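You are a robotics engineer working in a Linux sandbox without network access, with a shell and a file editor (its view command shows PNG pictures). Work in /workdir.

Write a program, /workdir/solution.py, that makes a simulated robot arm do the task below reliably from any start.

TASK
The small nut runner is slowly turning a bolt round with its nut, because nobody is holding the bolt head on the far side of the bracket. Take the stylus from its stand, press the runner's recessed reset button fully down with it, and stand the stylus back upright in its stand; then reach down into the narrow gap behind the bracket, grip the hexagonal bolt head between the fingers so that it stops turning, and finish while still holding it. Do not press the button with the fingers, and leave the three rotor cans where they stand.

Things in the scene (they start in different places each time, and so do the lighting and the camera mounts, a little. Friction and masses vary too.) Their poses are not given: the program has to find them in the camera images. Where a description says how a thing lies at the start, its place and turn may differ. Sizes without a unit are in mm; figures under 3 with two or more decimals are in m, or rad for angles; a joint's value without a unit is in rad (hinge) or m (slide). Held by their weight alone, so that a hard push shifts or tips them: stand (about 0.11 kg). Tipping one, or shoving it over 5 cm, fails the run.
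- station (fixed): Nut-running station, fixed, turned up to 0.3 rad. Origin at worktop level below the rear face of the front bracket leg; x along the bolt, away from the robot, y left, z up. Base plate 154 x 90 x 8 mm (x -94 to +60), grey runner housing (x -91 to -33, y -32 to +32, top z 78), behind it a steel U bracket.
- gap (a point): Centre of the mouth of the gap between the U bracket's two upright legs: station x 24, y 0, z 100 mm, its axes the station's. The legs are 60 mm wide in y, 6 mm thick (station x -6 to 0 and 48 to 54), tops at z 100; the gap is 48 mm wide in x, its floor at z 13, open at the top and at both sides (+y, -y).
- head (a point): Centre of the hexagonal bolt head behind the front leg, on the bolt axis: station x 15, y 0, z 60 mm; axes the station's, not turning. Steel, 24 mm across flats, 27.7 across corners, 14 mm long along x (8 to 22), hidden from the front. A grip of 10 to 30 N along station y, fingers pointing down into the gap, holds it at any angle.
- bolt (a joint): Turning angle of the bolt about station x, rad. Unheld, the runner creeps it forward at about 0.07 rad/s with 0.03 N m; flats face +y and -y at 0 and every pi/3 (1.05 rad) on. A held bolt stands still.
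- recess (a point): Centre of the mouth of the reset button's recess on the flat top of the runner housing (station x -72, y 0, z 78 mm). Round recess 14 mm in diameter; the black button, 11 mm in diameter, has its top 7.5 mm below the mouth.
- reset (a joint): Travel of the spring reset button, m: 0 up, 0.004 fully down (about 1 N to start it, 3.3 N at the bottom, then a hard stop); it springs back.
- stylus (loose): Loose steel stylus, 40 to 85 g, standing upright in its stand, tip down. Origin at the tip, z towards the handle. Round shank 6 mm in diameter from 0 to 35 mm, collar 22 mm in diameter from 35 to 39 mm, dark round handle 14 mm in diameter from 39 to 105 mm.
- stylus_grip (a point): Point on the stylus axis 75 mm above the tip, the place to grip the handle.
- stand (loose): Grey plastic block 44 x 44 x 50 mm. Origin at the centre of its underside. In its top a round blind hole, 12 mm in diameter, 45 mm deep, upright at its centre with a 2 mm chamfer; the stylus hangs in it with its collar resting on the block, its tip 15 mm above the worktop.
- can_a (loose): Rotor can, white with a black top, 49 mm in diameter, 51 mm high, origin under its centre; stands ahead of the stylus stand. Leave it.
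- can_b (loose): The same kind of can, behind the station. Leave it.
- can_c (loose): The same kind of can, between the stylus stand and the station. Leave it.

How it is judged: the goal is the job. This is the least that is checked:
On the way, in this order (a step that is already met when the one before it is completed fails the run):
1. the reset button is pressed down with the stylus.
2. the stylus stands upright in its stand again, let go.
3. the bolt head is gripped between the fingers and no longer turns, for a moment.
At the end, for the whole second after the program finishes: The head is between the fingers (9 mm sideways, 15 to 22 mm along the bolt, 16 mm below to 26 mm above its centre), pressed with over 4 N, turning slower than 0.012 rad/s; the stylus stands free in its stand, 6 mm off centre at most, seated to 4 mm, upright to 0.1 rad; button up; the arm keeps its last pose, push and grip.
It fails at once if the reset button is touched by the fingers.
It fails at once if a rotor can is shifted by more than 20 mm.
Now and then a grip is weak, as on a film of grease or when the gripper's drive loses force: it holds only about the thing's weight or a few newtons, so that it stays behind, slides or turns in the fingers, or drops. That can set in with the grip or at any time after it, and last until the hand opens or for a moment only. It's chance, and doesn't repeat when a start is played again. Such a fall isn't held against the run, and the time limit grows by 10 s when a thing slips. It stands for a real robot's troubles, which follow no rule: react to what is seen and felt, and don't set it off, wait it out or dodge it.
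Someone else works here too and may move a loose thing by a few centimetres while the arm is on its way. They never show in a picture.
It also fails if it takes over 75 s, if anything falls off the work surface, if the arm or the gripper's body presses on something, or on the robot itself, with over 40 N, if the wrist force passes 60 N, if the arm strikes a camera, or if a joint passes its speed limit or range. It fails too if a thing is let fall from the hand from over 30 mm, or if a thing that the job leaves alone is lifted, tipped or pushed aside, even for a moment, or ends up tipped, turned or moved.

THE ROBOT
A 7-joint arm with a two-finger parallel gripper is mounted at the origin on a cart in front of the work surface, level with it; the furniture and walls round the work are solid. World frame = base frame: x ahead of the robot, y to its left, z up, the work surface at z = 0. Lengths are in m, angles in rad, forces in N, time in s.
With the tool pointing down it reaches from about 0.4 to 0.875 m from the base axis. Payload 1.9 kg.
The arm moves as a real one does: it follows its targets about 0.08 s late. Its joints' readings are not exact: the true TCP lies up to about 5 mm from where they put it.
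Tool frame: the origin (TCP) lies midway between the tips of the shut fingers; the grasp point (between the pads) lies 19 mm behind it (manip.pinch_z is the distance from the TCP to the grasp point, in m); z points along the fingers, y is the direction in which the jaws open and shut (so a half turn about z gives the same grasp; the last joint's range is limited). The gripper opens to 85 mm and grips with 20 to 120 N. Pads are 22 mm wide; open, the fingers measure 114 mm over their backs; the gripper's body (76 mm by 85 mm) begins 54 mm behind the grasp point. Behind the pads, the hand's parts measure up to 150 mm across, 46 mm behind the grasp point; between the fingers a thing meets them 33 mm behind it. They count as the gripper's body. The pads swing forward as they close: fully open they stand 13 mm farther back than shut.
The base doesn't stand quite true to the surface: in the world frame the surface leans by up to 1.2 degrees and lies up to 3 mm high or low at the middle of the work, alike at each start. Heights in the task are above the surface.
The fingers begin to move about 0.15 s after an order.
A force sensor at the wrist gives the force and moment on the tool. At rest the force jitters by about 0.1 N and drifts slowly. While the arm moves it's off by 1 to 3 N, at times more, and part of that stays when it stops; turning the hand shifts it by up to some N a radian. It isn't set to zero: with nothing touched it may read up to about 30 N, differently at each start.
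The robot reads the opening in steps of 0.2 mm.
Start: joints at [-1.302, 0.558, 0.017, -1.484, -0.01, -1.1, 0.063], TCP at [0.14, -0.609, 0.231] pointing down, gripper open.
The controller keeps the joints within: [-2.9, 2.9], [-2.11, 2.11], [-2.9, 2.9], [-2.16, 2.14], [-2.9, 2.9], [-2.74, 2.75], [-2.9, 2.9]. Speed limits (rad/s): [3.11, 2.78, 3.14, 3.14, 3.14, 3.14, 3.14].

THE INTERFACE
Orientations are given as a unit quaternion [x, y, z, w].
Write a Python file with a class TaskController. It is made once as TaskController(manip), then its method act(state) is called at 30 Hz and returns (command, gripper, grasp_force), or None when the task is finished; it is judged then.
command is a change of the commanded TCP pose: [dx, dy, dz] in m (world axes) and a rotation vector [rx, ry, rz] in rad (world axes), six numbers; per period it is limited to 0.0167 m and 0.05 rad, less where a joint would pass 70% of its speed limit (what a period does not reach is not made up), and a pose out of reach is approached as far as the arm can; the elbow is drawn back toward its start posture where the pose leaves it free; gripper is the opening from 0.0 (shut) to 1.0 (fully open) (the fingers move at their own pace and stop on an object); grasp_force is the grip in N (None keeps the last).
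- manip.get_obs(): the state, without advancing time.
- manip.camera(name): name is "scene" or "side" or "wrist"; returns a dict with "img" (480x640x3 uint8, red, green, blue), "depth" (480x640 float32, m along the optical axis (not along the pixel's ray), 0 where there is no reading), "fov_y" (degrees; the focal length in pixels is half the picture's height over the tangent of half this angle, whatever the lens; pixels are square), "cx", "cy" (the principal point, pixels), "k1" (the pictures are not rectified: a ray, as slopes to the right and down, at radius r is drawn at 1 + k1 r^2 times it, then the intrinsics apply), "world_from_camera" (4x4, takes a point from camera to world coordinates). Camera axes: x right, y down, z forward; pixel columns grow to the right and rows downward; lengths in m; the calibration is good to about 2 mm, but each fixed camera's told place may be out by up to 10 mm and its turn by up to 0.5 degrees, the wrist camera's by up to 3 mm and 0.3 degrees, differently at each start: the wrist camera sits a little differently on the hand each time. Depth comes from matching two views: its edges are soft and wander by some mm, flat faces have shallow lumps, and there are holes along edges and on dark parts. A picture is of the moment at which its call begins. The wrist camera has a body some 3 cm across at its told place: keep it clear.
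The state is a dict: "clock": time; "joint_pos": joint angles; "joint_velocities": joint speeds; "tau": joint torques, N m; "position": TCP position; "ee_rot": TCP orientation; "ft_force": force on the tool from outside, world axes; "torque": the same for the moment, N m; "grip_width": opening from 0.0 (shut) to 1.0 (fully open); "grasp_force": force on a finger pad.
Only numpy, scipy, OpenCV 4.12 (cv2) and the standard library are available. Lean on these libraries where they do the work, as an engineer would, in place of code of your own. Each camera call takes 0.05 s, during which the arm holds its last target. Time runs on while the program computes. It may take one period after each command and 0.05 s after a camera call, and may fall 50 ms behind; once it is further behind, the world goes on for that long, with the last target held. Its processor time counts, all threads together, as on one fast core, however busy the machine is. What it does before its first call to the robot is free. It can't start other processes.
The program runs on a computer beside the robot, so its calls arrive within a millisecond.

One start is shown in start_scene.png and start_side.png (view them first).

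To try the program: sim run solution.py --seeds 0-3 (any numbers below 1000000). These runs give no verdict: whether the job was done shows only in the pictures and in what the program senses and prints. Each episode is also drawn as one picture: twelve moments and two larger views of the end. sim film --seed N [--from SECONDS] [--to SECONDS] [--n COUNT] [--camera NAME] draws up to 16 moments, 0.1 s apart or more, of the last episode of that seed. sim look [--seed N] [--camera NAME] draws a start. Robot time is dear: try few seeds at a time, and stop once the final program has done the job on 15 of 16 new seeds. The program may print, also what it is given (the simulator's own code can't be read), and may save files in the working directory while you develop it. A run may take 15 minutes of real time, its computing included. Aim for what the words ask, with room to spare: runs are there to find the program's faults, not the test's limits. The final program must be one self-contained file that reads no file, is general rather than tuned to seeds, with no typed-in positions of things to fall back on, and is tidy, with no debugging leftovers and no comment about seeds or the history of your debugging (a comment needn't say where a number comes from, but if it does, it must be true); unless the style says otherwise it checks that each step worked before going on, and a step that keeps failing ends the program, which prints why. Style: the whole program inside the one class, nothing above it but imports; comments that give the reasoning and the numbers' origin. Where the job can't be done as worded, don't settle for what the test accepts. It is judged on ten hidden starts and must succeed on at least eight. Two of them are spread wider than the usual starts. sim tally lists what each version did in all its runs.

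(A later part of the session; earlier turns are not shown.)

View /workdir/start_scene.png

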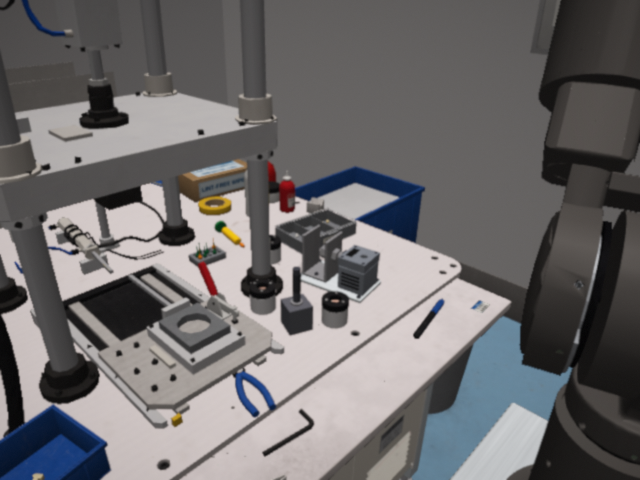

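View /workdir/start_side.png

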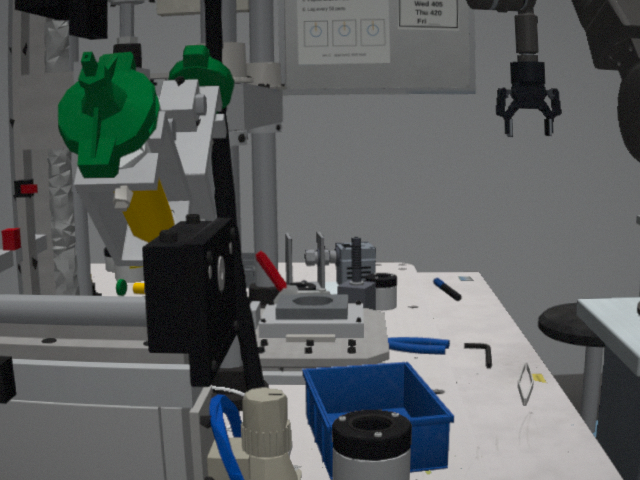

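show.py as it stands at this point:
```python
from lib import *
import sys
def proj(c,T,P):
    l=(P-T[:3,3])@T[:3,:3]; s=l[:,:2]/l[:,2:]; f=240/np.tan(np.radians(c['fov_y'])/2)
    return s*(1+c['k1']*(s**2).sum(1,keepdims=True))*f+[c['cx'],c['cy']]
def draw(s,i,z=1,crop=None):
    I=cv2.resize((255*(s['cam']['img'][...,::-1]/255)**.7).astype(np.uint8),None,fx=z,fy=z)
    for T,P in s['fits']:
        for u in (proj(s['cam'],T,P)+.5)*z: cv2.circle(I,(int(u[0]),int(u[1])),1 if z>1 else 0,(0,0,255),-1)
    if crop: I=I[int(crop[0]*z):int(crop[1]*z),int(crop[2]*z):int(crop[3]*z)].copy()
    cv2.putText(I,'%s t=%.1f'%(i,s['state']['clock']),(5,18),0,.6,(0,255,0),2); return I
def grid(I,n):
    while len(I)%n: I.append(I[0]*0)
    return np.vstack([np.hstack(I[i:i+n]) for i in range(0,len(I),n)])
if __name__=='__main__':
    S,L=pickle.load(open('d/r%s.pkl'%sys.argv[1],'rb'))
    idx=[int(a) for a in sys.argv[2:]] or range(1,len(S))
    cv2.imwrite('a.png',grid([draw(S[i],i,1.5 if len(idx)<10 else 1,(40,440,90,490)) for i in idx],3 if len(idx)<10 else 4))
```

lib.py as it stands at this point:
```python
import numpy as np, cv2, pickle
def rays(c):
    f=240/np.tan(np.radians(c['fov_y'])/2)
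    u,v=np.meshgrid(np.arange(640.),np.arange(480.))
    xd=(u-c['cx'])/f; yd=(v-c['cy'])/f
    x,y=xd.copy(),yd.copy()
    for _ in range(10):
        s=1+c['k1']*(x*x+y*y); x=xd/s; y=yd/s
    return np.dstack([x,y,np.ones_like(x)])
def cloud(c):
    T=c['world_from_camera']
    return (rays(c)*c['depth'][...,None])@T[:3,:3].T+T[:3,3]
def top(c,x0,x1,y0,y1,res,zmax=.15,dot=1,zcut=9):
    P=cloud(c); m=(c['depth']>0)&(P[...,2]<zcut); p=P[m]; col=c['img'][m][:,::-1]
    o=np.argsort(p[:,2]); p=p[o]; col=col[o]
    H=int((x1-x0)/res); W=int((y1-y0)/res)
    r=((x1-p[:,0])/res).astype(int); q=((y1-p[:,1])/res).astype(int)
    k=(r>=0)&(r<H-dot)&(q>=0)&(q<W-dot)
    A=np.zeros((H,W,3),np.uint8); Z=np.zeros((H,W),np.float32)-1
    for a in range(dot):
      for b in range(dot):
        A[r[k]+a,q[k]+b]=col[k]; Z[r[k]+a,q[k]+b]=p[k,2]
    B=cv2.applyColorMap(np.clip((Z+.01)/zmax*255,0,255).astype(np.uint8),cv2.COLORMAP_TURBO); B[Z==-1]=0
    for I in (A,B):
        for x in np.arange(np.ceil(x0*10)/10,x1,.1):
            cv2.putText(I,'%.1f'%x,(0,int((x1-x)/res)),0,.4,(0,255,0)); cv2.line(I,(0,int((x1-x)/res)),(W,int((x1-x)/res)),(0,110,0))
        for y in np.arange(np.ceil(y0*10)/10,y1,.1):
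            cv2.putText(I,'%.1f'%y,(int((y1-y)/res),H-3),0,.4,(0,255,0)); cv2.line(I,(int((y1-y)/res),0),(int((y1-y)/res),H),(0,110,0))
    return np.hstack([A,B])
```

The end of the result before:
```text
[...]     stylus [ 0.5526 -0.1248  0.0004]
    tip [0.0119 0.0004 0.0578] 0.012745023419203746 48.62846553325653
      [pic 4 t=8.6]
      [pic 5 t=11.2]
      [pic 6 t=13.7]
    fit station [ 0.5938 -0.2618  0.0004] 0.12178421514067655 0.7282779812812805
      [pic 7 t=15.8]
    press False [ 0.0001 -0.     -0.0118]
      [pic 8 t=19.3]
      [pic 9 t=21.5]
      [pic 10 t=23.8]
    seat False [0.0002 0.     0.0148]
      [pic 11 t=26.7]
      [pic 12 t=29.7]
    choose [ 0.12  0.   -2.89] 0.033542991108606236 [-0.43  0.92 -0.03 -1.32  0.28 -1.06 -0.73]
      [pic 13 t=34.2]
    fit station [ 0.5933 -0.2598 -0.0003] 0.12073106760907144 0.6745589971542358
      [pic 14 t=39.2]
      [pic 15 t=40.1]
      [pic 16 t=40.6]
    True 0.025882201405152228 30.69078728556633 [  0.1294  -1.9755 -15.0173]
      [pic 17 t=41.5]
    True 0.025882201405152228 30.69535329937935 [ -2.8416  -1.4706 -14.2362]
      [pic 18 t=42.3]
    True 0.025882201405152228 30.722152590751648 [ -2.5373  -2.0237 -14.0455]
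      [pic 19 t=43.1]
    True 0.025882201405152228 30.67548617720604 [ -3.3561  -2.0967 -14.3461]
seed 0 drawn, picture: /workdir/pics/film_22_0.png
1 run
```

```bash
cd /workdir; python3 show.py 42390; python3 -c "
from lib import *
np.set_printoptions(precision=2,suppress=True,linewidth=170)
S,L=pickle.load(open('d/r42390.pkl','rb'))
for i,l in enumerate(L):
    t=l['clock']
    if (i%3==0 and (7.8<t<9.5 or 13<t<18.4 or 25.5<t<27.5 or 38.3<t<41.5)) or 18.4<t<19.8: print(round(t,2),l['pos']*1000,(l['goal']-l['pos'])*1000,l['trim'][:3]*1000,l['ft_force'],round(l['grip_width']*85,1),round(l['grasp_force'],1))
F=np.array([l['ft_force'] for l in L]); i=np.linalg.norm(F-np.median(F,0),axis=1).argmax(); print(L[i]['clock'],F[i])
"
```

View /workdir/a.png

```text
7.87 [ 555.84 -124.68   74.2 ] [-0.48  0.51 -0.34] [ 0.12  0.16 -0.67] [ 10.66  -0.53 -12.74] 44.9 0.0
7.97 [ 555.71 -124.51   73.95] [-0.35  0.34 -0.09] [ 0.1   0.19 -0.67] [ 10.55  -0.49 -12.75] 44.9 0.0
8.07 [ 555.08 -124.16   73.6 ] [ 0.27 -0.01  0.27] [ 0.11  0.21 -0.64] [ 10.47  -0.37 -12.87] 44.9 0.0
8.17 [ 555.28 -124.22   74.03] [ 0.08  0.06 -0.16] [ 0.11  0.21 -0.64] [ 10.38  -0.56 -12.62] 44.9 0.0
8.27 [ 555.4  -124.27   74.28] [-0.04  0.1  -0.41] [ 0.11  0.21 -0.64] [ 10.65  -0.51 -12.85] 39.2 0.0
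8.37 [ 555.61 -124.36   74.26] [-0.25  0.2  -0.4 ] [ 0.11  0.21 -0.64] [ 10.6   -0.9  -12.91] 24.3 0.0
8.47 [ 555.62 -124.4    74.29] [-0.26  0.23 -0.42] [ 0.11  0.21 -0.64] [ 9.95 -0.69 -8.08] 12.7 48.7
8.57 [ 555.77 -124.4    74.36] [-0.41  0.23 -0.5 ] [ 0.11  0.21 -0.64] [ 10.45  -0.72 -12.14] 12.7 48.6
8.72 [ 555.85 -124.4    74.36] [-0.49  0.24  3.4 ] [ 0.11  0.21 -0.64] [ 10.45  -0.6  -12.32] 12.7 48.6
8.82 [ 556.19 -124.65   76.61] [-0.83  0.49 10.87] [ 0.11  0.21 -0.64] [ 11.21  -0.69 -14.82] 12.7 48.6
8.92 [ 552.83 -123.34   83.76] [ 2.53 -0.83 15.38] [ 0.11  0.21 -0.64] [ 10.04  -0.56 -13.31] 12.7 48.7
9.02 [ 550.63 -122.43   95.24] [ 4.73 -1.74 15.57] [ 0.11  0.21 -0.64] [  9.83  -0.49 -13.37] 12.7 48.7
9.12 [ 552.59 -124.15  109.04] [ 2.77 -0.01 13.43] [ 0.11  0.21 -0.64] [  9.88  -1.47 -12.77] 12.7 48.7
9.22 [ 553.93 -124.83  121.64] [ 1.43  0.67 12.5 ] [ 0.11  0.21 -0.64] [ 10.06  -1.84 -14.53] 12.7 48.7
9.32 [ 554.52 -124.5   133.29] [ 0.84  0.33 12.52] [ 0.11  0.21 -0.64] [ 10.66  -0.78 -14.1 ] 12.7 48.7
9.42 [ 554.93 -124.21  144.95] [ 0.43  0.04 12.53] [ 0.11  0.21 -0.64] [ 10.52  -0.73 -12.75] 12.7 48.7
13.07 [ 526.89 -268.9   179.15] [-0.53 -0.32  0.07] [-0.26 -0.33 -0.81] [ 10.77  -0.52 -13.45] 12.7 48.7
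13.17 [ 526.85 -269.06  179.12] [-0.49 -0.17  0.11] [-0.38 -0.38 -0.79] [ 10.56  -0.57 -13.37] 12.7 48.7
13.27 [ 526.93 -269.    179.09] [-0.57 -0.23  0.13] [-0.51 -0.43 -0.77] [ 10.44  -0.49 -13.48] 12.7 48.7
13.37 [ 526.73 -269.55  179.11] [-0.37  0.32  0.11] [-0.63 -0.42 -0.74] [ 10.49  -0.51 -13.63] 12.7 48.7
13.47 [ 526.65 -269.86  179.16] [-0.29  0.64  0.06] [-0.7  -0.29 -0.72] [ 10.27  -0.4  -13.36] 12.7 48.7
13.57 [ 526.63 -269.97  179.11] [-0.27  0.75  0.11] [-0.77 -0.11 -0.7 ] [ 10.26  -0.43 -13.51] 12.7 48.7
13.67 [ 526.7 -270.   179.1] [-0.36  0.76 -0.54] [-0.82  0.01 -0.68] [ 10.47  -0.51 -13.49] 12.7 48.7
13.82 [ 526.84 -269.98  179.06] [-0.66  0.57 -5.81] [-0.82  0.01 -0.68] [  9.95  -0.37 -13.46] 12.7 48.7
13.92 [ 527.74 -270.94  177.76] [ -1.74   1.35 -10.48] [-0.82  0.01 -0.68] [ 10.07  -1.09 -12.92] 12.7 48.6
14.02 [ 526.66 -271.02  171.94] [ -0.83   1.26 -10.64] [-0.82  0.01 -0.68] [  9.74  -0.59 -12.68] 12.7 48.6
14.12 [ 525.57 -271.07  164.15] [ 0.08  1.13 -8.82] [-0.82  0.01 -0.68] [ 10.68  -0.54 -12.99] 12.7 48.6
14.22 [ 524.79 -271.32  156.78] [ 0.7   1.22 -6.76] [-0.82  0.01 -0.68] [ 11.01  -0.73 -13.73] 12.7 48.7
14.32 [ 524.14 -271.51  150.75] [ 1.34  1.4  -1.4 ] [-0.82  0.01 -0.68] [ 10.26  -0.48 -13.56] 12.7 48.7
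14.42 [ 523.83 -271.34  148.77] [1.64 1.22 0.59] [-0.55  0.21 -0.6 ] [ 10.61  -0.77 -13.72] 12.7 48.7
14.52 [ 524.37 -270.7   148.73] [1.1  0.58 0.63] [-0.26  0.4  -0.46] [ 10.57  -0.45 -13.22] 12.7 48.7
14.62 [ 524.72 -270.22  148.67] [0.75 0.1  0.69] [-0.05  0.46 -0.29] [ 10.48  -0.81 -13.47] 12.7 48.7
14.72 [ 524.9  -269.97  148.63] [ 0.57 -0.15  0.73] [ 0.11  0.43 -0.12] [ 10.52  -0.83 -13.49] 12.7 48.7
14.82 [ 524.97 -269.84  148.59] [ 0.5  -0.28  0.76] [0.23 0.38 0.06] [ 10.44  -0.63 -13.45] 12.7 48.7
14.92 [ 525.02 -269.83  148.59] [ 0.46 -0.29  0.76] [0.35 0.31 0.24] [ 10.54  -0.8  -13.56] 12.7 48.7
15.02 [ 525.08 -269.8   148.62] [ 0.39 -0.32  0.73] [0.45 0.24 0.43] [ 10.21  -0.86 -13.94] 12.7 48.7
15.12 [ 525.26 -269.86  149.32] [ 0.21 -0.26  0.03] [0.51 0.17 0.5 ] [ 10.45  -0.6  -13.38] 12.7 48.7
15.22 [ 525.49 -269.9   150.03] [-0.01 -0.22 -0.68] [0.52 0.11 0.38] [ 10.52  -0.68 -13.47] 12.7 48.7
15.32 [ 525.61 -269.87  150.25] [-0.14 -0.25 -0.89] [0.49 0.05 0.18] [ 10.44  -0.79 -13.47] 12.7 48.7
15.42 [ 525.66 -269.85  150.24] [-0.18 -0.27 -0.89] [ 0.46 -0.01 -0.03] [ 10.27  -0.81 -13.39] 12.7 48.7
15.52 [ 525.7  -269.83  150.24] [-0.23 -0.29 -0.88] [ 0.4  -0.08 -0.25] [ 10.3   -0.82 -13.47] 12.7 48.7
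15.62 [ 525.74 -269.78  150.19] [-0.27 -0.34 -0.84] [ 0.34 -0.16 -0.45] [ 10.58  -0.8  -13.39] 12.7 48.7
15.72 [ 525.77 -269.73  150.19] [-0.3  -0.39 -0.83] [ 0.27 -0.25 -0.65] [ 10.55  -0.7  -13.39] 12.7 48.7
15.87 [ 525.82 -269.7   150.18] [-0.34 -0.42 -1.23] [ 0.19 -0.35 -0.72] [ 10.48  -0.64 -13.5 ] 12.7 48.7
15.97 [ 525.77 -269.83  150.19] [-0.3  -0.29 -2.03] [ 0.11 -0.44 -0.72] [ 10.53  -0.31 -13.75] 12.7 48.7
16.07 [ 526.02 -270.6   150.3 ] [-0.55  0.48 -2.94] [ 0.03 -0.38 -0.72] [ 10.87  -0.92 -13.39] 12.7 48.7
16.17 [ 526.12 -270.86  149.64] [-0.65  0.74 -3.07] [-0.12 -0.22 -0.72] [ 10.4   -0.82 -13.35] 12.7 48.7
16.27 [ 526.08 -270.86  148.16] [-0.61  0.74 -2.39] [-0.28 -0.05 -0.72] [ 10.63  -0.97 -13.45] 12.7 48.7
16.37 [ 526.2  -270.92  146.96] [-0.73  0.8  -1.98] [-0.44  0.14 -0.72] [ 10.43  -1.08 -13.43] 12.7 48.7
16.47 [ 526.51 -271.1   146.23] [-1.04  0.98 -2.06] [-0.67  0.35 -0.72] [ 10.24  -0.61 -13.34] 12.7 48.7
16.57 [ 526.84 -271.22  145.76] [-1.36  1.1  -2.38] [-0.98  0.61 -0.72] [ 10.7   -0.66 -13.1 ] 12.7 48.7
16.67 [ 525.44 -270.5   144.31] [ 0.03  0.38 -1.73] [-1.09  0.77 -0.72] [ 10.32  -0.29 -13.09] 12.7 48.7
16.77 [ 524.8  -270.21  143.22] [ 0.67  0.09 -1.44] [-0.96  0.8  -0.72] [ 10.25  -0.58 -13.41] 12.7 48.7
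16.87 [ 524.72 -270.12  142.3 ] [ 0.75  0.   -1.31] [-0.79  0.81 -0.72] [ 10.73  -0.69 -13.41] 12.7 48.7
16.97 [ 524.74 -270.08  141.39] [ 0.73 -0.04 -1.19] [-0.61  0.8  -0.72] [ 10.42  -0.95 -13.43] 12.7 48.7
17.07 [ 524.81 -270.13  140.55] [ 0.67  0.01 -1.15] [-0.44  0.8  -0.72] [ 10.6   -1.04 -13.33] 12.7 48.7
17.17 [ 524.89 -270.19  139.73] [ 0.59  0.07 -1.12] [-0.29  0.82 -0.72] [ 10.52  -0.54 -13.07] 12.7 48.7
17.27 [ 524.95 -270.24  138.9 ] [ 0.52  0.12 -1.1 ] [-0.16  0.85 -0.72] [ 10.49  -0.71 -13.24] 12.7 48.7
17.37 [ 525.06 -270.3   138.14] [ 0.41  0.18 -1.14] [-0.06  0.89 -0.72] [ 10.5   -0.69 -13.55] 12.7 48.7
17.47 [ 525.11 -270.34  137.33] [ 0.36  0.22 -1.12] [ 0.03  0.94 -0.72] [ 10.66  -0.8  -13.57] 12.7 48.7
17.57 [ 525.24 -270.23  136.53] [ 0.23  0.11 -1.11] [ 0.1   0.98 -0.72] [ 10.29  -0.05 -14.1 ] 12.7 48.7
17.67 [ 525.48 -269.8   135.71] [-0.01 -0.32 -1.09] [ 0.12  0.93 -0.72] [ 10.16  -0.54 -13.56] 12.7 48.7
17.77 [ 525.51 -269.7   134.88] [-0.04 -0.42 -1.06] [ 0.11  0.83 -0.72] [ 10.21  -0.6  -13.62] 12.7 48.7
17.87 [ 525.55 -269.76  134.09] [-0.08 -0.36 -1.06] [ 0.09  0.74 -0.72] [ 10.57  -0.34 -13.48] 12.7 48.7
17.97 [ 525.53 -269.8   133.27] [-0.06 -0.32 -1.04] [ 0.07  0.66 -0.72] [ 10.43  -0.28 -13.15] 12.7 48.7
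18.07 [ 525.54 -269.87  132.51] [-0.07 -0.25 -1.07] [ 0.06  0.59 -0.72] [ 10.5   -0.25 -13.21] 12.7 48.7
18.17 [ 525.54 -269.88  131.69] [-0.06 -0.24 -1.05] [ 0.04  0.53 -0.72] [ 10.56  -0.6  -13.56] 12.7 48.7
18.27 [ 525.51 -269.94  130.87] [-0.04 -0.18 -1.03] [ 0.03  0.48 -0.72] [ 10.45  -0.7  -13.58] 12.7 48.7
18.37 [ 525.52 -269.97  130.12] [-0.05 -0.14 -1.07] [ 0.02  0.45 -0.72] [ 10.6   -0.8  -13.02] 12.7 48.7
18.43 [ 525.52 -270.01  129.58] [-0.05 -0.11 -1.06] [ 0.01  0.43 -0.72] [ 10.22  -0.49 -12.34] 12.7 48.7
18.47 [ 525.53 -270.02  129.31] [-0.06 -0.1  -1.06] [ 0.    0.42 -0.72] [ 10.49  -0.53 -12.63] 12.7 48.7
18.5 [ 525.54 -270.01  129.09] [-0.06 -0.11 -1.11] [-0.    0.41 -0.72] [ 10.32  -0.65 -12.26] 12.7 48.7
18.53 [ 525.54 -270.04  128.85] [-0.07 -0.08 -1.13] [-0.01  0.4  -0.72] [ 10.29  -0.51 -11.79] 12.7 48.7
18.57 [ 525.59 -270.04  128.6 ] [-0.12 -0.08 -1.15] [-0.02  0.4  -0.72] [ 10.22  -0.24 -11.62] 12.7 48.7
18.6 [ 525.58 -270.03  128.34] [-0.11 -0.09 -1.15] [-0.02  0.39 -0.72] [ 10.07  -0.11 -11.66] 12.7 48.7
18.63 [ 525.54 -270.09  128.07] [-0.07 -0.03 -1.15] [-0.03  0.39 -0.72] [ 10.33  -0.09 -11.78] 12.7 48.7
18.67 [ 525.53 -270.05  127.79] [-0.06 -0.07 -1.13] [-0.03  0.38 -0.72] [ 10.37  -0.41 -11.63] 12.7 48.7
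18.7 [ 525.56 -270.08  127.55] [-0.09 -0.04 -1.16] [-0.04  0.38 -0.72] [ 10.61  -0.32 -11.31] 12.7 48.7
18.73 [ 525.53 -270.08  127.28] [-0.05 -0.04 -1.16] [-0.05  0.38 -0.72] [ 10.4   -0.13 -10.92] 12.7 48.7
18.77 [ 525.53 -270.09  127.  ] [-0.06 -0.03 -1.15] [-0.05  0.37 -0.72] [ 10.27  -0.3  -10.82] 12.7 48.8
18.8 [ 525.55 -270.12  126.76] [-0.07  0.   -1.17] [-0.06  0.37 -0.72] [ 10.41   0.25 -10.74] 12.7 48.8
18.83 [ 525.56 -270.09  126.51] [-0.09 -0.03 -1.18] [-0.06  0.37 -0.72] [ 10.32   0.43 -10.64] 12.7 48.8
18.87 [ 525.52 -270.13  126.22] [-0.05  0.02 -1.16] [-0.07  0.37 -0.72] [ 10.36   0.28 -10.74] 12.7 48.8
18.9 [ 525.55 -270.13  125.97] [-0.08  0.01 -1.18] [-0.07  0.37 -0.72] [ 10.59   0.05 -10.4 ] 12.7 48.9
18.93 [ 525.55 -270.13  125.72] [-0.08  0.01 -1.19] [-0.08  0.37 -0.72] [ 10.7    0.14 -10.48] 12.7 48.9
18.97 [ 525.59 -270.15  125.51] [-0.12  0.03 -0.98] [-0.08  0.37 -0.72] [10.16  0.48 -6.46] 12.7 49.4
19.0 [ 525.62 -270.22  125.34] [-0.15  0.1  -0.81] [-0.08  0.37 -0.72] [ 9.8   0.42 -3.18] 12.7 49.7
19.03 [ 525.66 -270.23  125.26] [-0.19  0.11 -0.73] [-0.08  0.37 -0.72] [ 9.58  0.94 -1.49] 12.7 49.9
19.07 [ 525.67 -270.27  125.24] [-0.2   0.15 -0.71] [-0.08  0.37 -0.72] [ 9.49  1.01 -1.19] 12.7 49.9
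19.1 [ 525.71 -270.24  125.28] [-0.24  0.12 -0.75] [-0.08  0.37 -0.72] [ 9.58  1.04 -1.19] 12.7 49.9
19.13 [ 525.68 -270.22  125.23] [-0.21  0.1  -0.7 ] [-0.08  0.37 -0.72] [ 9.52  1.02 -1.16] 12.7 49.9
19.17 [ 525.68 -270.19  125.21] [-0.21  0.07 -0.68] [-0.08  0.37 -0.72] [ 9.55  1.09 -1.15] 12.7 49.9
19.2 [ 525.71 -270.25  125.23] [-0.24  0.13 -0.7 ] [-0.08  0.37 -0.72] [ 9.48  0.98 -1.12] 12.7 49.9
19.23 [ 525.72 -270.24  125.25] [-0.25  0.12 -0.72] [-0.08  0.37 -0.72] [ 9.38  1.17 -1.02] 12.7 49.9
19.27 [ 525.73 -270.23  125.26] [-0.26  0.11 -0.08] [-0.08  0.37 -0.72] [ 9.36  1.06 -1.14] 12.7 49.9
19.35 [ 525.71 -270.27  125.25] [-0.24  0.15  1.24] [-0.08  0.37 -0.72] [ 9.38  1.04 -1.14] 12.7 49.9
19.38 [ 525.72 -270.27  125.26] [-0.25  0.15  3.19] [-0.08  0.37 -0.72] [ 9.34  1.14 -1.02] 12.7 49.9
19.42 [ 525.74 -270.22  125.23] [-0.26  0.1   5.82] [-0.08  0.37 -0.72] [ 9.39  0.99 -0.97] 12.7 50.0
19.45 [ 525.72 -270.24  125.25] [-0.25  0.12  8.42] [-0.08  0.37 -0.72] [ 9.3   1.05 -1.03] 12.7 49.9
19.48 [ 525.47 -270.1   125.36] [ 0.   -0.02 10.91] [-0.08  0.37 -0.72] [11.23 -1.47 -4.81] 12.7 49.6
19.52 [ 524.66 -269.51  125.84] [ 0.81 -0.61 13.05] [-0.08  0.37 -0.72] [ 11.12  -1.3  -10.89] 12.7 49.2
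19.55 [ 523.47 -268.67  126.87] [ 2.   -1.45 14.63] [-0.08  0.37 -0.72] [ 11.02  -1.31 -12.07] 12.7 49.1
19.58 [ 522.24 -267.72  128.4 ] [ 3.24 -2.4  15.71] [-0.08  0.37 -0.72] [ 11.33  -0.61 -13.01] 12.7 49.0
19.62 [ 521.48 -267.01  130.53] [ 3.99 -3.11 16.19] [-0.08  0.37 -0.72] [ 14.32  -1.74 -15.72] 12.7 48.6
19.65 [ 521.64 -266.86  133.45] [ 3.83 -3.25 15.88] [-0.08  0.37 -0.72] [ 13.45  -1.14 -14.69] 12.7 48.7
19.68 [ 521.93 -266.7   136.88] [ 3.54 -3.42 15.06] [-0.08  0.37 -0.72] [ 11.45  -0.7  -15.26] 12.7 48.8
19.72 [ 522.15 -266.47  140.44] [ 3.32 -3.65 14.11] [-0.08  0.37 -0.72] [  9.52  -0.76 -13.58] 12.7 48.8
19.75 [ 522.75 -266.42  144.1 ] [ 2.72 -3.7  13.07] [-0.08  0.37 -0.72] [  9.5   -0.9  -13.25] 12.7 48.8
19.78 [ 523.52 -266.59  147.69] [ 1.95 -3.53 12.09] [-0.08  0.37 -0.72] [ 10.47  -0.7  -13.88] 12.7 48.8
25.52 [ 555.79 -123.72   93.62] [ 0.01 -0.7  -2.1 ] [ 0.07  1.09 -0.98] [ 10.81  -1.   -13.8 ] 12.7 48.8
25.62 [ 555.9  -123.62   91.64] [-0.11 -0.8  -2.1 ] [ 0.05  0.9  -0.98] [ 10.72  -0.83 -13.44] 12.7 48.8
25.72 [ 555.93 -123.51   89.62] [-0.13 -0.91 -2.07] [ 0.02  0.69 -0.98] [ 10.07  -0.01 -13.37] 12.7 48.8
25.82 [ 555.85 -124.06   87.63] [-0.05 -0.36 -2.07] [ 0.01  0.57 -0.98] [ 10.2   -0.74 -13.36] 12.7 48.8
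25.92 [ 555.76 -124.42   85.64] [ 0.03 -0.   -2.07] [ 0.01  0.55 -0.98] [ 10.56  -0.52 -13.54] 12.7 48.8
26.02 [ 555.77 -124.38   83.66] [ 0.02 -0.04 -2.08] [ 0.02  0.55 -0.98] [ 10.25  -0.8  -13.09] 12.7 48.8
26.12 [ 555.76 -124.27   81.64] [ 0.03 -0.15 -2.04] [ 0.02  0.53 -0.98] [ 10.86  -0.96 -13.13] 12.7 48.8
26.22 [ 555.86 -124.26   79.67] [-0.06 -0.16 -2.06] [ 0.01  0.5  -0.98] [ 10.22  -0.34 -13.71] 12.7 48.8
26.32 [ 555.8  -124.3    77.68] [-0.   -0.13 -2.06] [ 0.01  0.47 -0.98] [ 10.54  -0.77 -13.62] 12.7 48.8
26.42 [ 555.79 -124.32   75.71] [ 0.   -0.1  -2.07] [ 0.01  0.44 -0.98] [ 10.81  -0.97 -13.34] 12.7 48.8
26.52 [ 555.98 -124.42   74.08] [-0.18 -0.01 -1.77] [ 0.01  0.42 -0.98] [ 5.2   2.29 17.1 ] 12.7 52.1
26.62 [ 556.18 -124.46   73.96] [-0.38  0.04 -1.65] [ 0.01  0.42 -0.98] [ 1.66  3.66 34.15] 12.7 53.9
26.72 [ 556.42 -124.57   74.  ] [-0.62  0.15 -1.69] [ 0.01  0.42 -0.98] [ 1.96  2.92 32.17] 12.7 53.7
26.87 [ 556.38 -124.56   73.98] [-0.59  0.13 -1.67] [ 0.01  0.42 -0.98] [ 1.88  2.81 32.09] 12.7 53.7
26.97 [ 556.49 -124.62   73.38] [-0.7   0.2  -1.07] [ 0.01  0.42 -0.98] [ 10.6   -0.78 -12.59] 18.6 0.0
27.07 [ 555.93 -124.56   72.32] [-0.13  0.14 -0.01] [ 0.01  0.42 -0.98] [ 10.77  -0.39 -12.91] 33.3 0.0
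27.17 [ 555.82 -124.46   72.  ] [-0.03  0.04  0.3 ] [ 0.01  0.42 -0.98] [ 10.44  -0.87 -12.54] 44.9 0.0
27.27 [ 555.83 -124.24   71.99] [-0.03 -0.18  0.32] [ 0.01  0.42 -0.98] [ 10.58  -0.44 -12.62] 44.9 0.0
27.37 [ 555.84 -124.21   71.98] [-0.04 -0.21  4.14] [ 0.01  0.42 -0.98] [ 10.62  -0.5  -12.73] 44.9 0.0
27.47 [ 555.02 -123.92   72.2 ] [ 0.77 -0.5  13.44] [ 0.01  0.42 -0.98] [ 10.8   -0.12 -12.83] 44.9 0.0
38.37 [ 612.   -251.68   47.09] [ 1.61 -0.98  0.5 ] [ 1.34 -0.32 -0.02] [ -4.42   2.84 -12.7 ] 44.9 0.0
38.47 [ 613.17 -252.29   47.62] [ 0.44 -0.37 -0.02] [ 1.59 -0.49  0.04] [ -4.75   2.81 -12.66] 44.9 0.0
38.57 [ 614.68 -253.16   48.  ] [-1.07  0.5  -0.4 ] [ 1.43 -0.42 -0.04] [ -4.66   3.37 -12.55] 44.9 0.0
38.67 [ 615.21 -253.47   47.97] [-1.6   0.81 -0.38] [ 1.08 -0.25 -0.14] [ -4.72   3.17 -13.2 ] 44.9 0.0
38.77 [ 614.73 -253.21   48.01] [-1.12  0.55 -0.42] [ 0.77 -0.09 -0.23] [ -4.42   3.13 -12.94] 44.9 0.0
38.87 [ 614.42 -253.14   48.07] [-0.82  0.48 -0.47] [ 0.55  0.03 -0.34] [ -4.74   3.16 -12.89] 44.9 0.0
38.97 [ 614.23 -253.01   48.07] [-0.62  0.35 -0.48] [ 0.39  0.12 -0.46] [ -4.46   3.24 -12.94] 44.9 0.0
39.07 [ 614.06 -252.91   48.01] [-0.45  0.25 -0.42] [ 0.27  0.19 -0.57] [ -4.59   3.24 -12.87] 44.9 0.0
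39.17 [ 613.92 -252.83   47.93] [-0.31  0.16 -0.33] [ 0.18  0.24 -0.65] [ -4.79   3.36 -13.01] 44.9 0.0
39.32 [ 613.79 -252.83   47.8 ] [-0.18  0.16 -0.21] [ 0.16  0.25 -0.68] [ -4.68   3.15 -12.93] 44.9 0.0
39.42 [ 613.8  -252.73   47.81] [-0.19  0.07 -0.21] [ 0.16  0.25 -0.68] [ -4.67   3.16 -12.89] 44.9 0.0
39.52 [ 613.79 -252.8    47.84] [-0.18  0.14 -0.25] [ 0.16  0.25 -0.68] [ -4.72   3.22 -12.93] 44.9 0.0
39.62 [ 613.8  -252.77   47.84] [-0.19  0.11 -0.25] [ 0.16  0.25 -0.68] [ -4.44   3.14 -12.73] 44.9 0.0
39.72 [ 613.79 -252.75   47.83] [-0.18  0.08 -0.23] [ 0.16  0.25 -0.68] [ -4.61   3.18 -12.82] 44.9 0.0
39.82 [ 613.79 -252.76   47.83] [-0.18  0.1  -0.24] [ 0.16  0.25 -0.68] [ -4.54   3.22 -12.76] 44.9 0.0
39.92 [ 613.8  -252.74   47.85] [-0.19  0.08 -0.26] [ 0.16  0.25 -0.68] [ -4.51   3.25 -12.92] 44.9 0.0
40.02 [ 613.79 -252.78   47.85] [-0.18  0.11 -0.25] [ 0.16  0.25 -0.68] [ -4.61   3.13 -12.87] 44.9 0.0
40.17 [ 613.79 -252.79   47.83] [-0.18  0.13 -0.24] [ 0.16  0.25 -0.68] [ -4.51   3.29 -12.87] 44.9 0.0
40.27 [ 613.8  -252.72   47.82] [-0.19  0.06 -0.22] [ 0.16  0.25 -0.68] [ -4.71   3.22 -12.85] 44.9 0.0
40.37 [ 613.79 -252.73   47.84] [-0.19  0.07 -0.25] [ 0.16  0.25 -0.68] [ -4.54   3.24 -12.93] 34.3 0.0
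40.47 [ 614.05 -254.49   48.02] [-0.44  1.82 -0.42] [ 0.16  0.25 -0.68] [ -1.42  -2.62 -21.9 ] 25.9 30.1
40.57 [ 614.   -254.55   47.89] [-0.39  1.89 -0.29] [ 0.16  0.25 -0.68] [ -0.25  -2.4  -15.93] 25.9 30.6
40.72 [ 614.01 -254.49   47.9 ] [-0.41  1.83 -0.31] [ 0.16  0.25 -0.68] [ -0.03  -1.96 -15.33] 25.9 30.6
40.82 [ 614.02 -254.46   47.88] [-0.42  1.8  -0.28] [ 0.16  0.25 -0.68] [ -0.04  -2.84 -15.29] 25.9 30.7
40.92 [ 614.07 -254.48   47.96] [-0.46  1.82 -0.37] [ 0.16  0.25 -0.68] [ -1.57  -1.32 -18.96] 25.9 30.3
41.02 [ 614.02 -254.53   47.99] [-0.41  1.87 -0.4 ] [ 0.16  0.25 -0.68] [ -0.06  -2.46 -19.59] 25.9 30.3
41.12 [ 614.   -254.47   47.97] [-0.39  1.81 -0.37] [ 0.16  0.25 -0.68] [  1.36  -3.06 -20.06] 25.9 30.3
41.22 [ 613.97 -254.44   47.98] [-0.36  1.78 -0.39] [ 0.16  0.25 -0.68] [  2.86  -3.92 -20.5 ] 25.9 30.3
41.32 [ 614.02 -254.51   47.93] [-0.41  1.85 -0.34] [ 0.16  0.25 -0.68] [ -1.26  -1.9  -18.53] 25.9 30.4
41.42 [ 614.04 -254.49   47.86] [-0.44  1.83 -0.26] [ 0.16  0.25 -0.68] [ -2.98  -1.16 -14.01] 25.9 30.7
26.65 [ 1.52  3.59 34.21]
```

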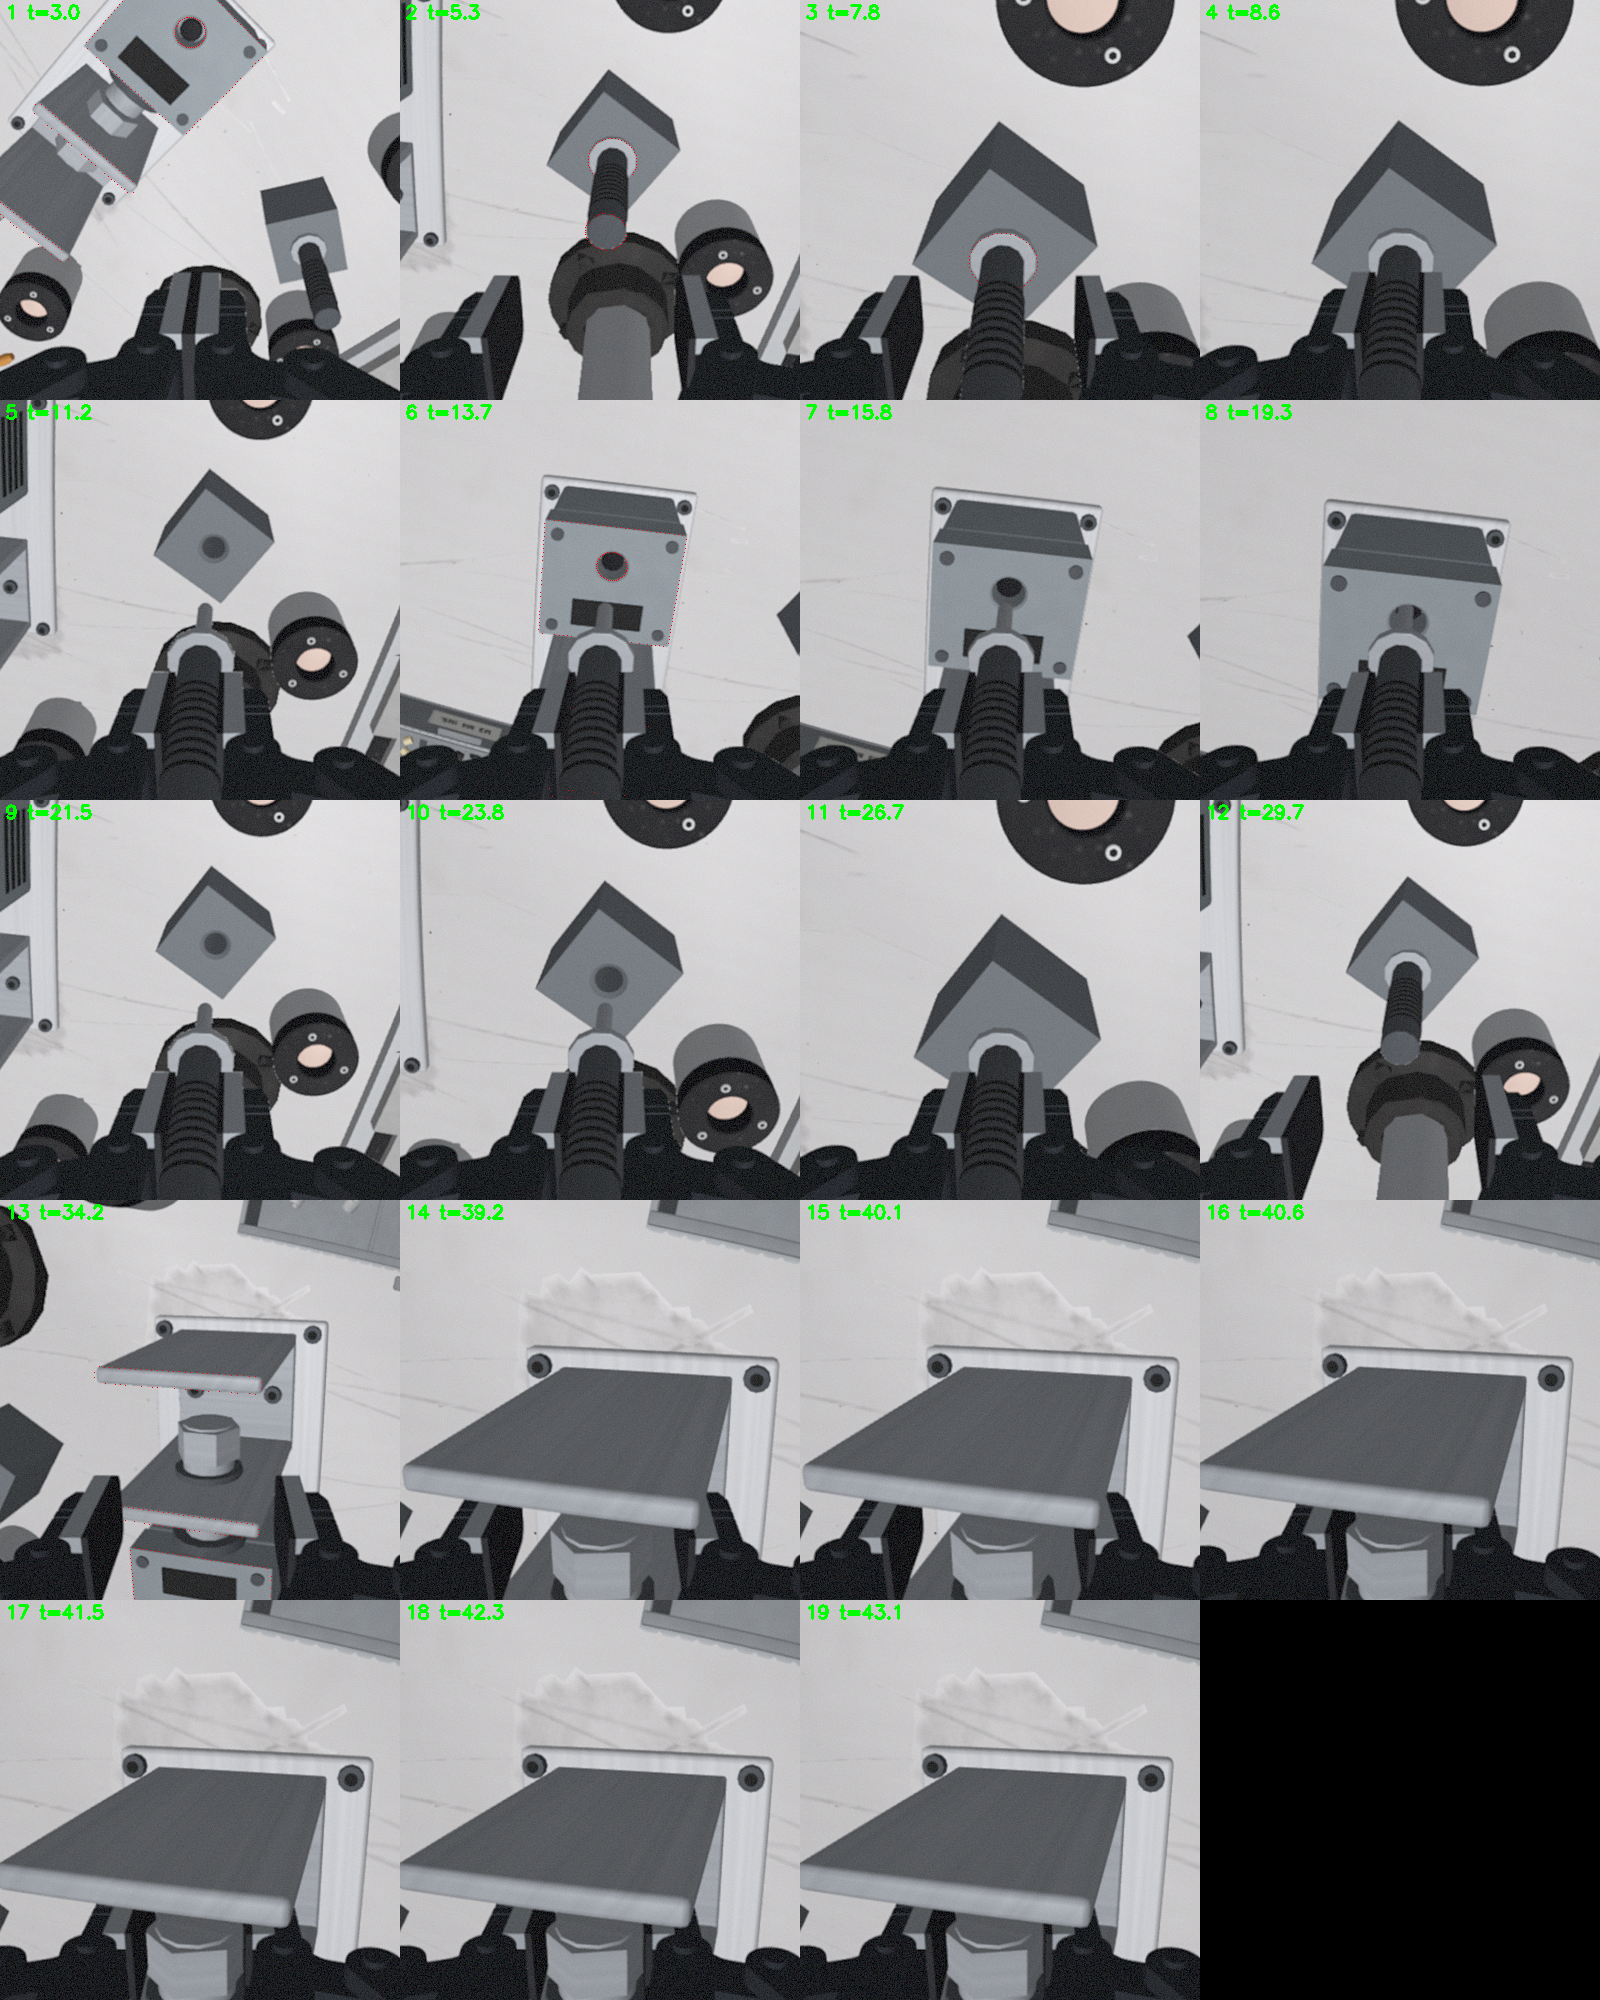

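```bash
cd /workdir; cat > t2.py <<'E'
from show import *
from scipy.spatial.transform import Rotation as R
S,L=pickle.load(open('d/r42390.pkl','rb'))
def tool(s):
    st=s['state']; return R.from_quat(st['ee_rot']).inv().apply((cloud(s['cam'])-st['position']).reshape(-1,3)).reshape(480,640,3)+s['shift']
out=[]
for i in (5,7,8,11):
    P=tool(S[i])[S[i]['cam']['depth']>0]; I=np.zeros((750,450,3),np.uint8)
    for w,col in ((.005,(255,120,0)),(.0015,(255,255,255))):
        p=P[abs(P[:,1])<w]; a=((p[:,2]+.06)*5000).astype(int); b=((p[:,0]+.03)*5000).astype(int); k=(a>=0)&(a<750)&(b>=0)&(b<450); I[a[k],b[k]]=col
    ax=np.array([np.sin(.15),np.cos(.15)]); n=np.array([ax[1],-ax[0]]); tip=np.array([.0119,.0578])
    q=np.array([tip-ax*s+n*r for s,r in((0,0),(0,.003),(.035,.003),(.035,.011),(.039,.011),(.039,.007),(.105,.007),(.105,0))])
    cv2.polylines(I,[((q+[.03,.06])*5000).astype(np.int32)],False,(0,0,255)); out.append(I)
B=np.hstack([cv2.resize(np.clip(S[i]['cam']['img'][320:470,205:355,::-1]*1.7,0,255).astype(np.uint8),None,fx=3,fy=3) for i in (14,15,17,18)])
cv2.imwrite('a.png',np.vstack([np.hstack(out),B]))
E
python3 t2.py
```

View /workdir/a.png

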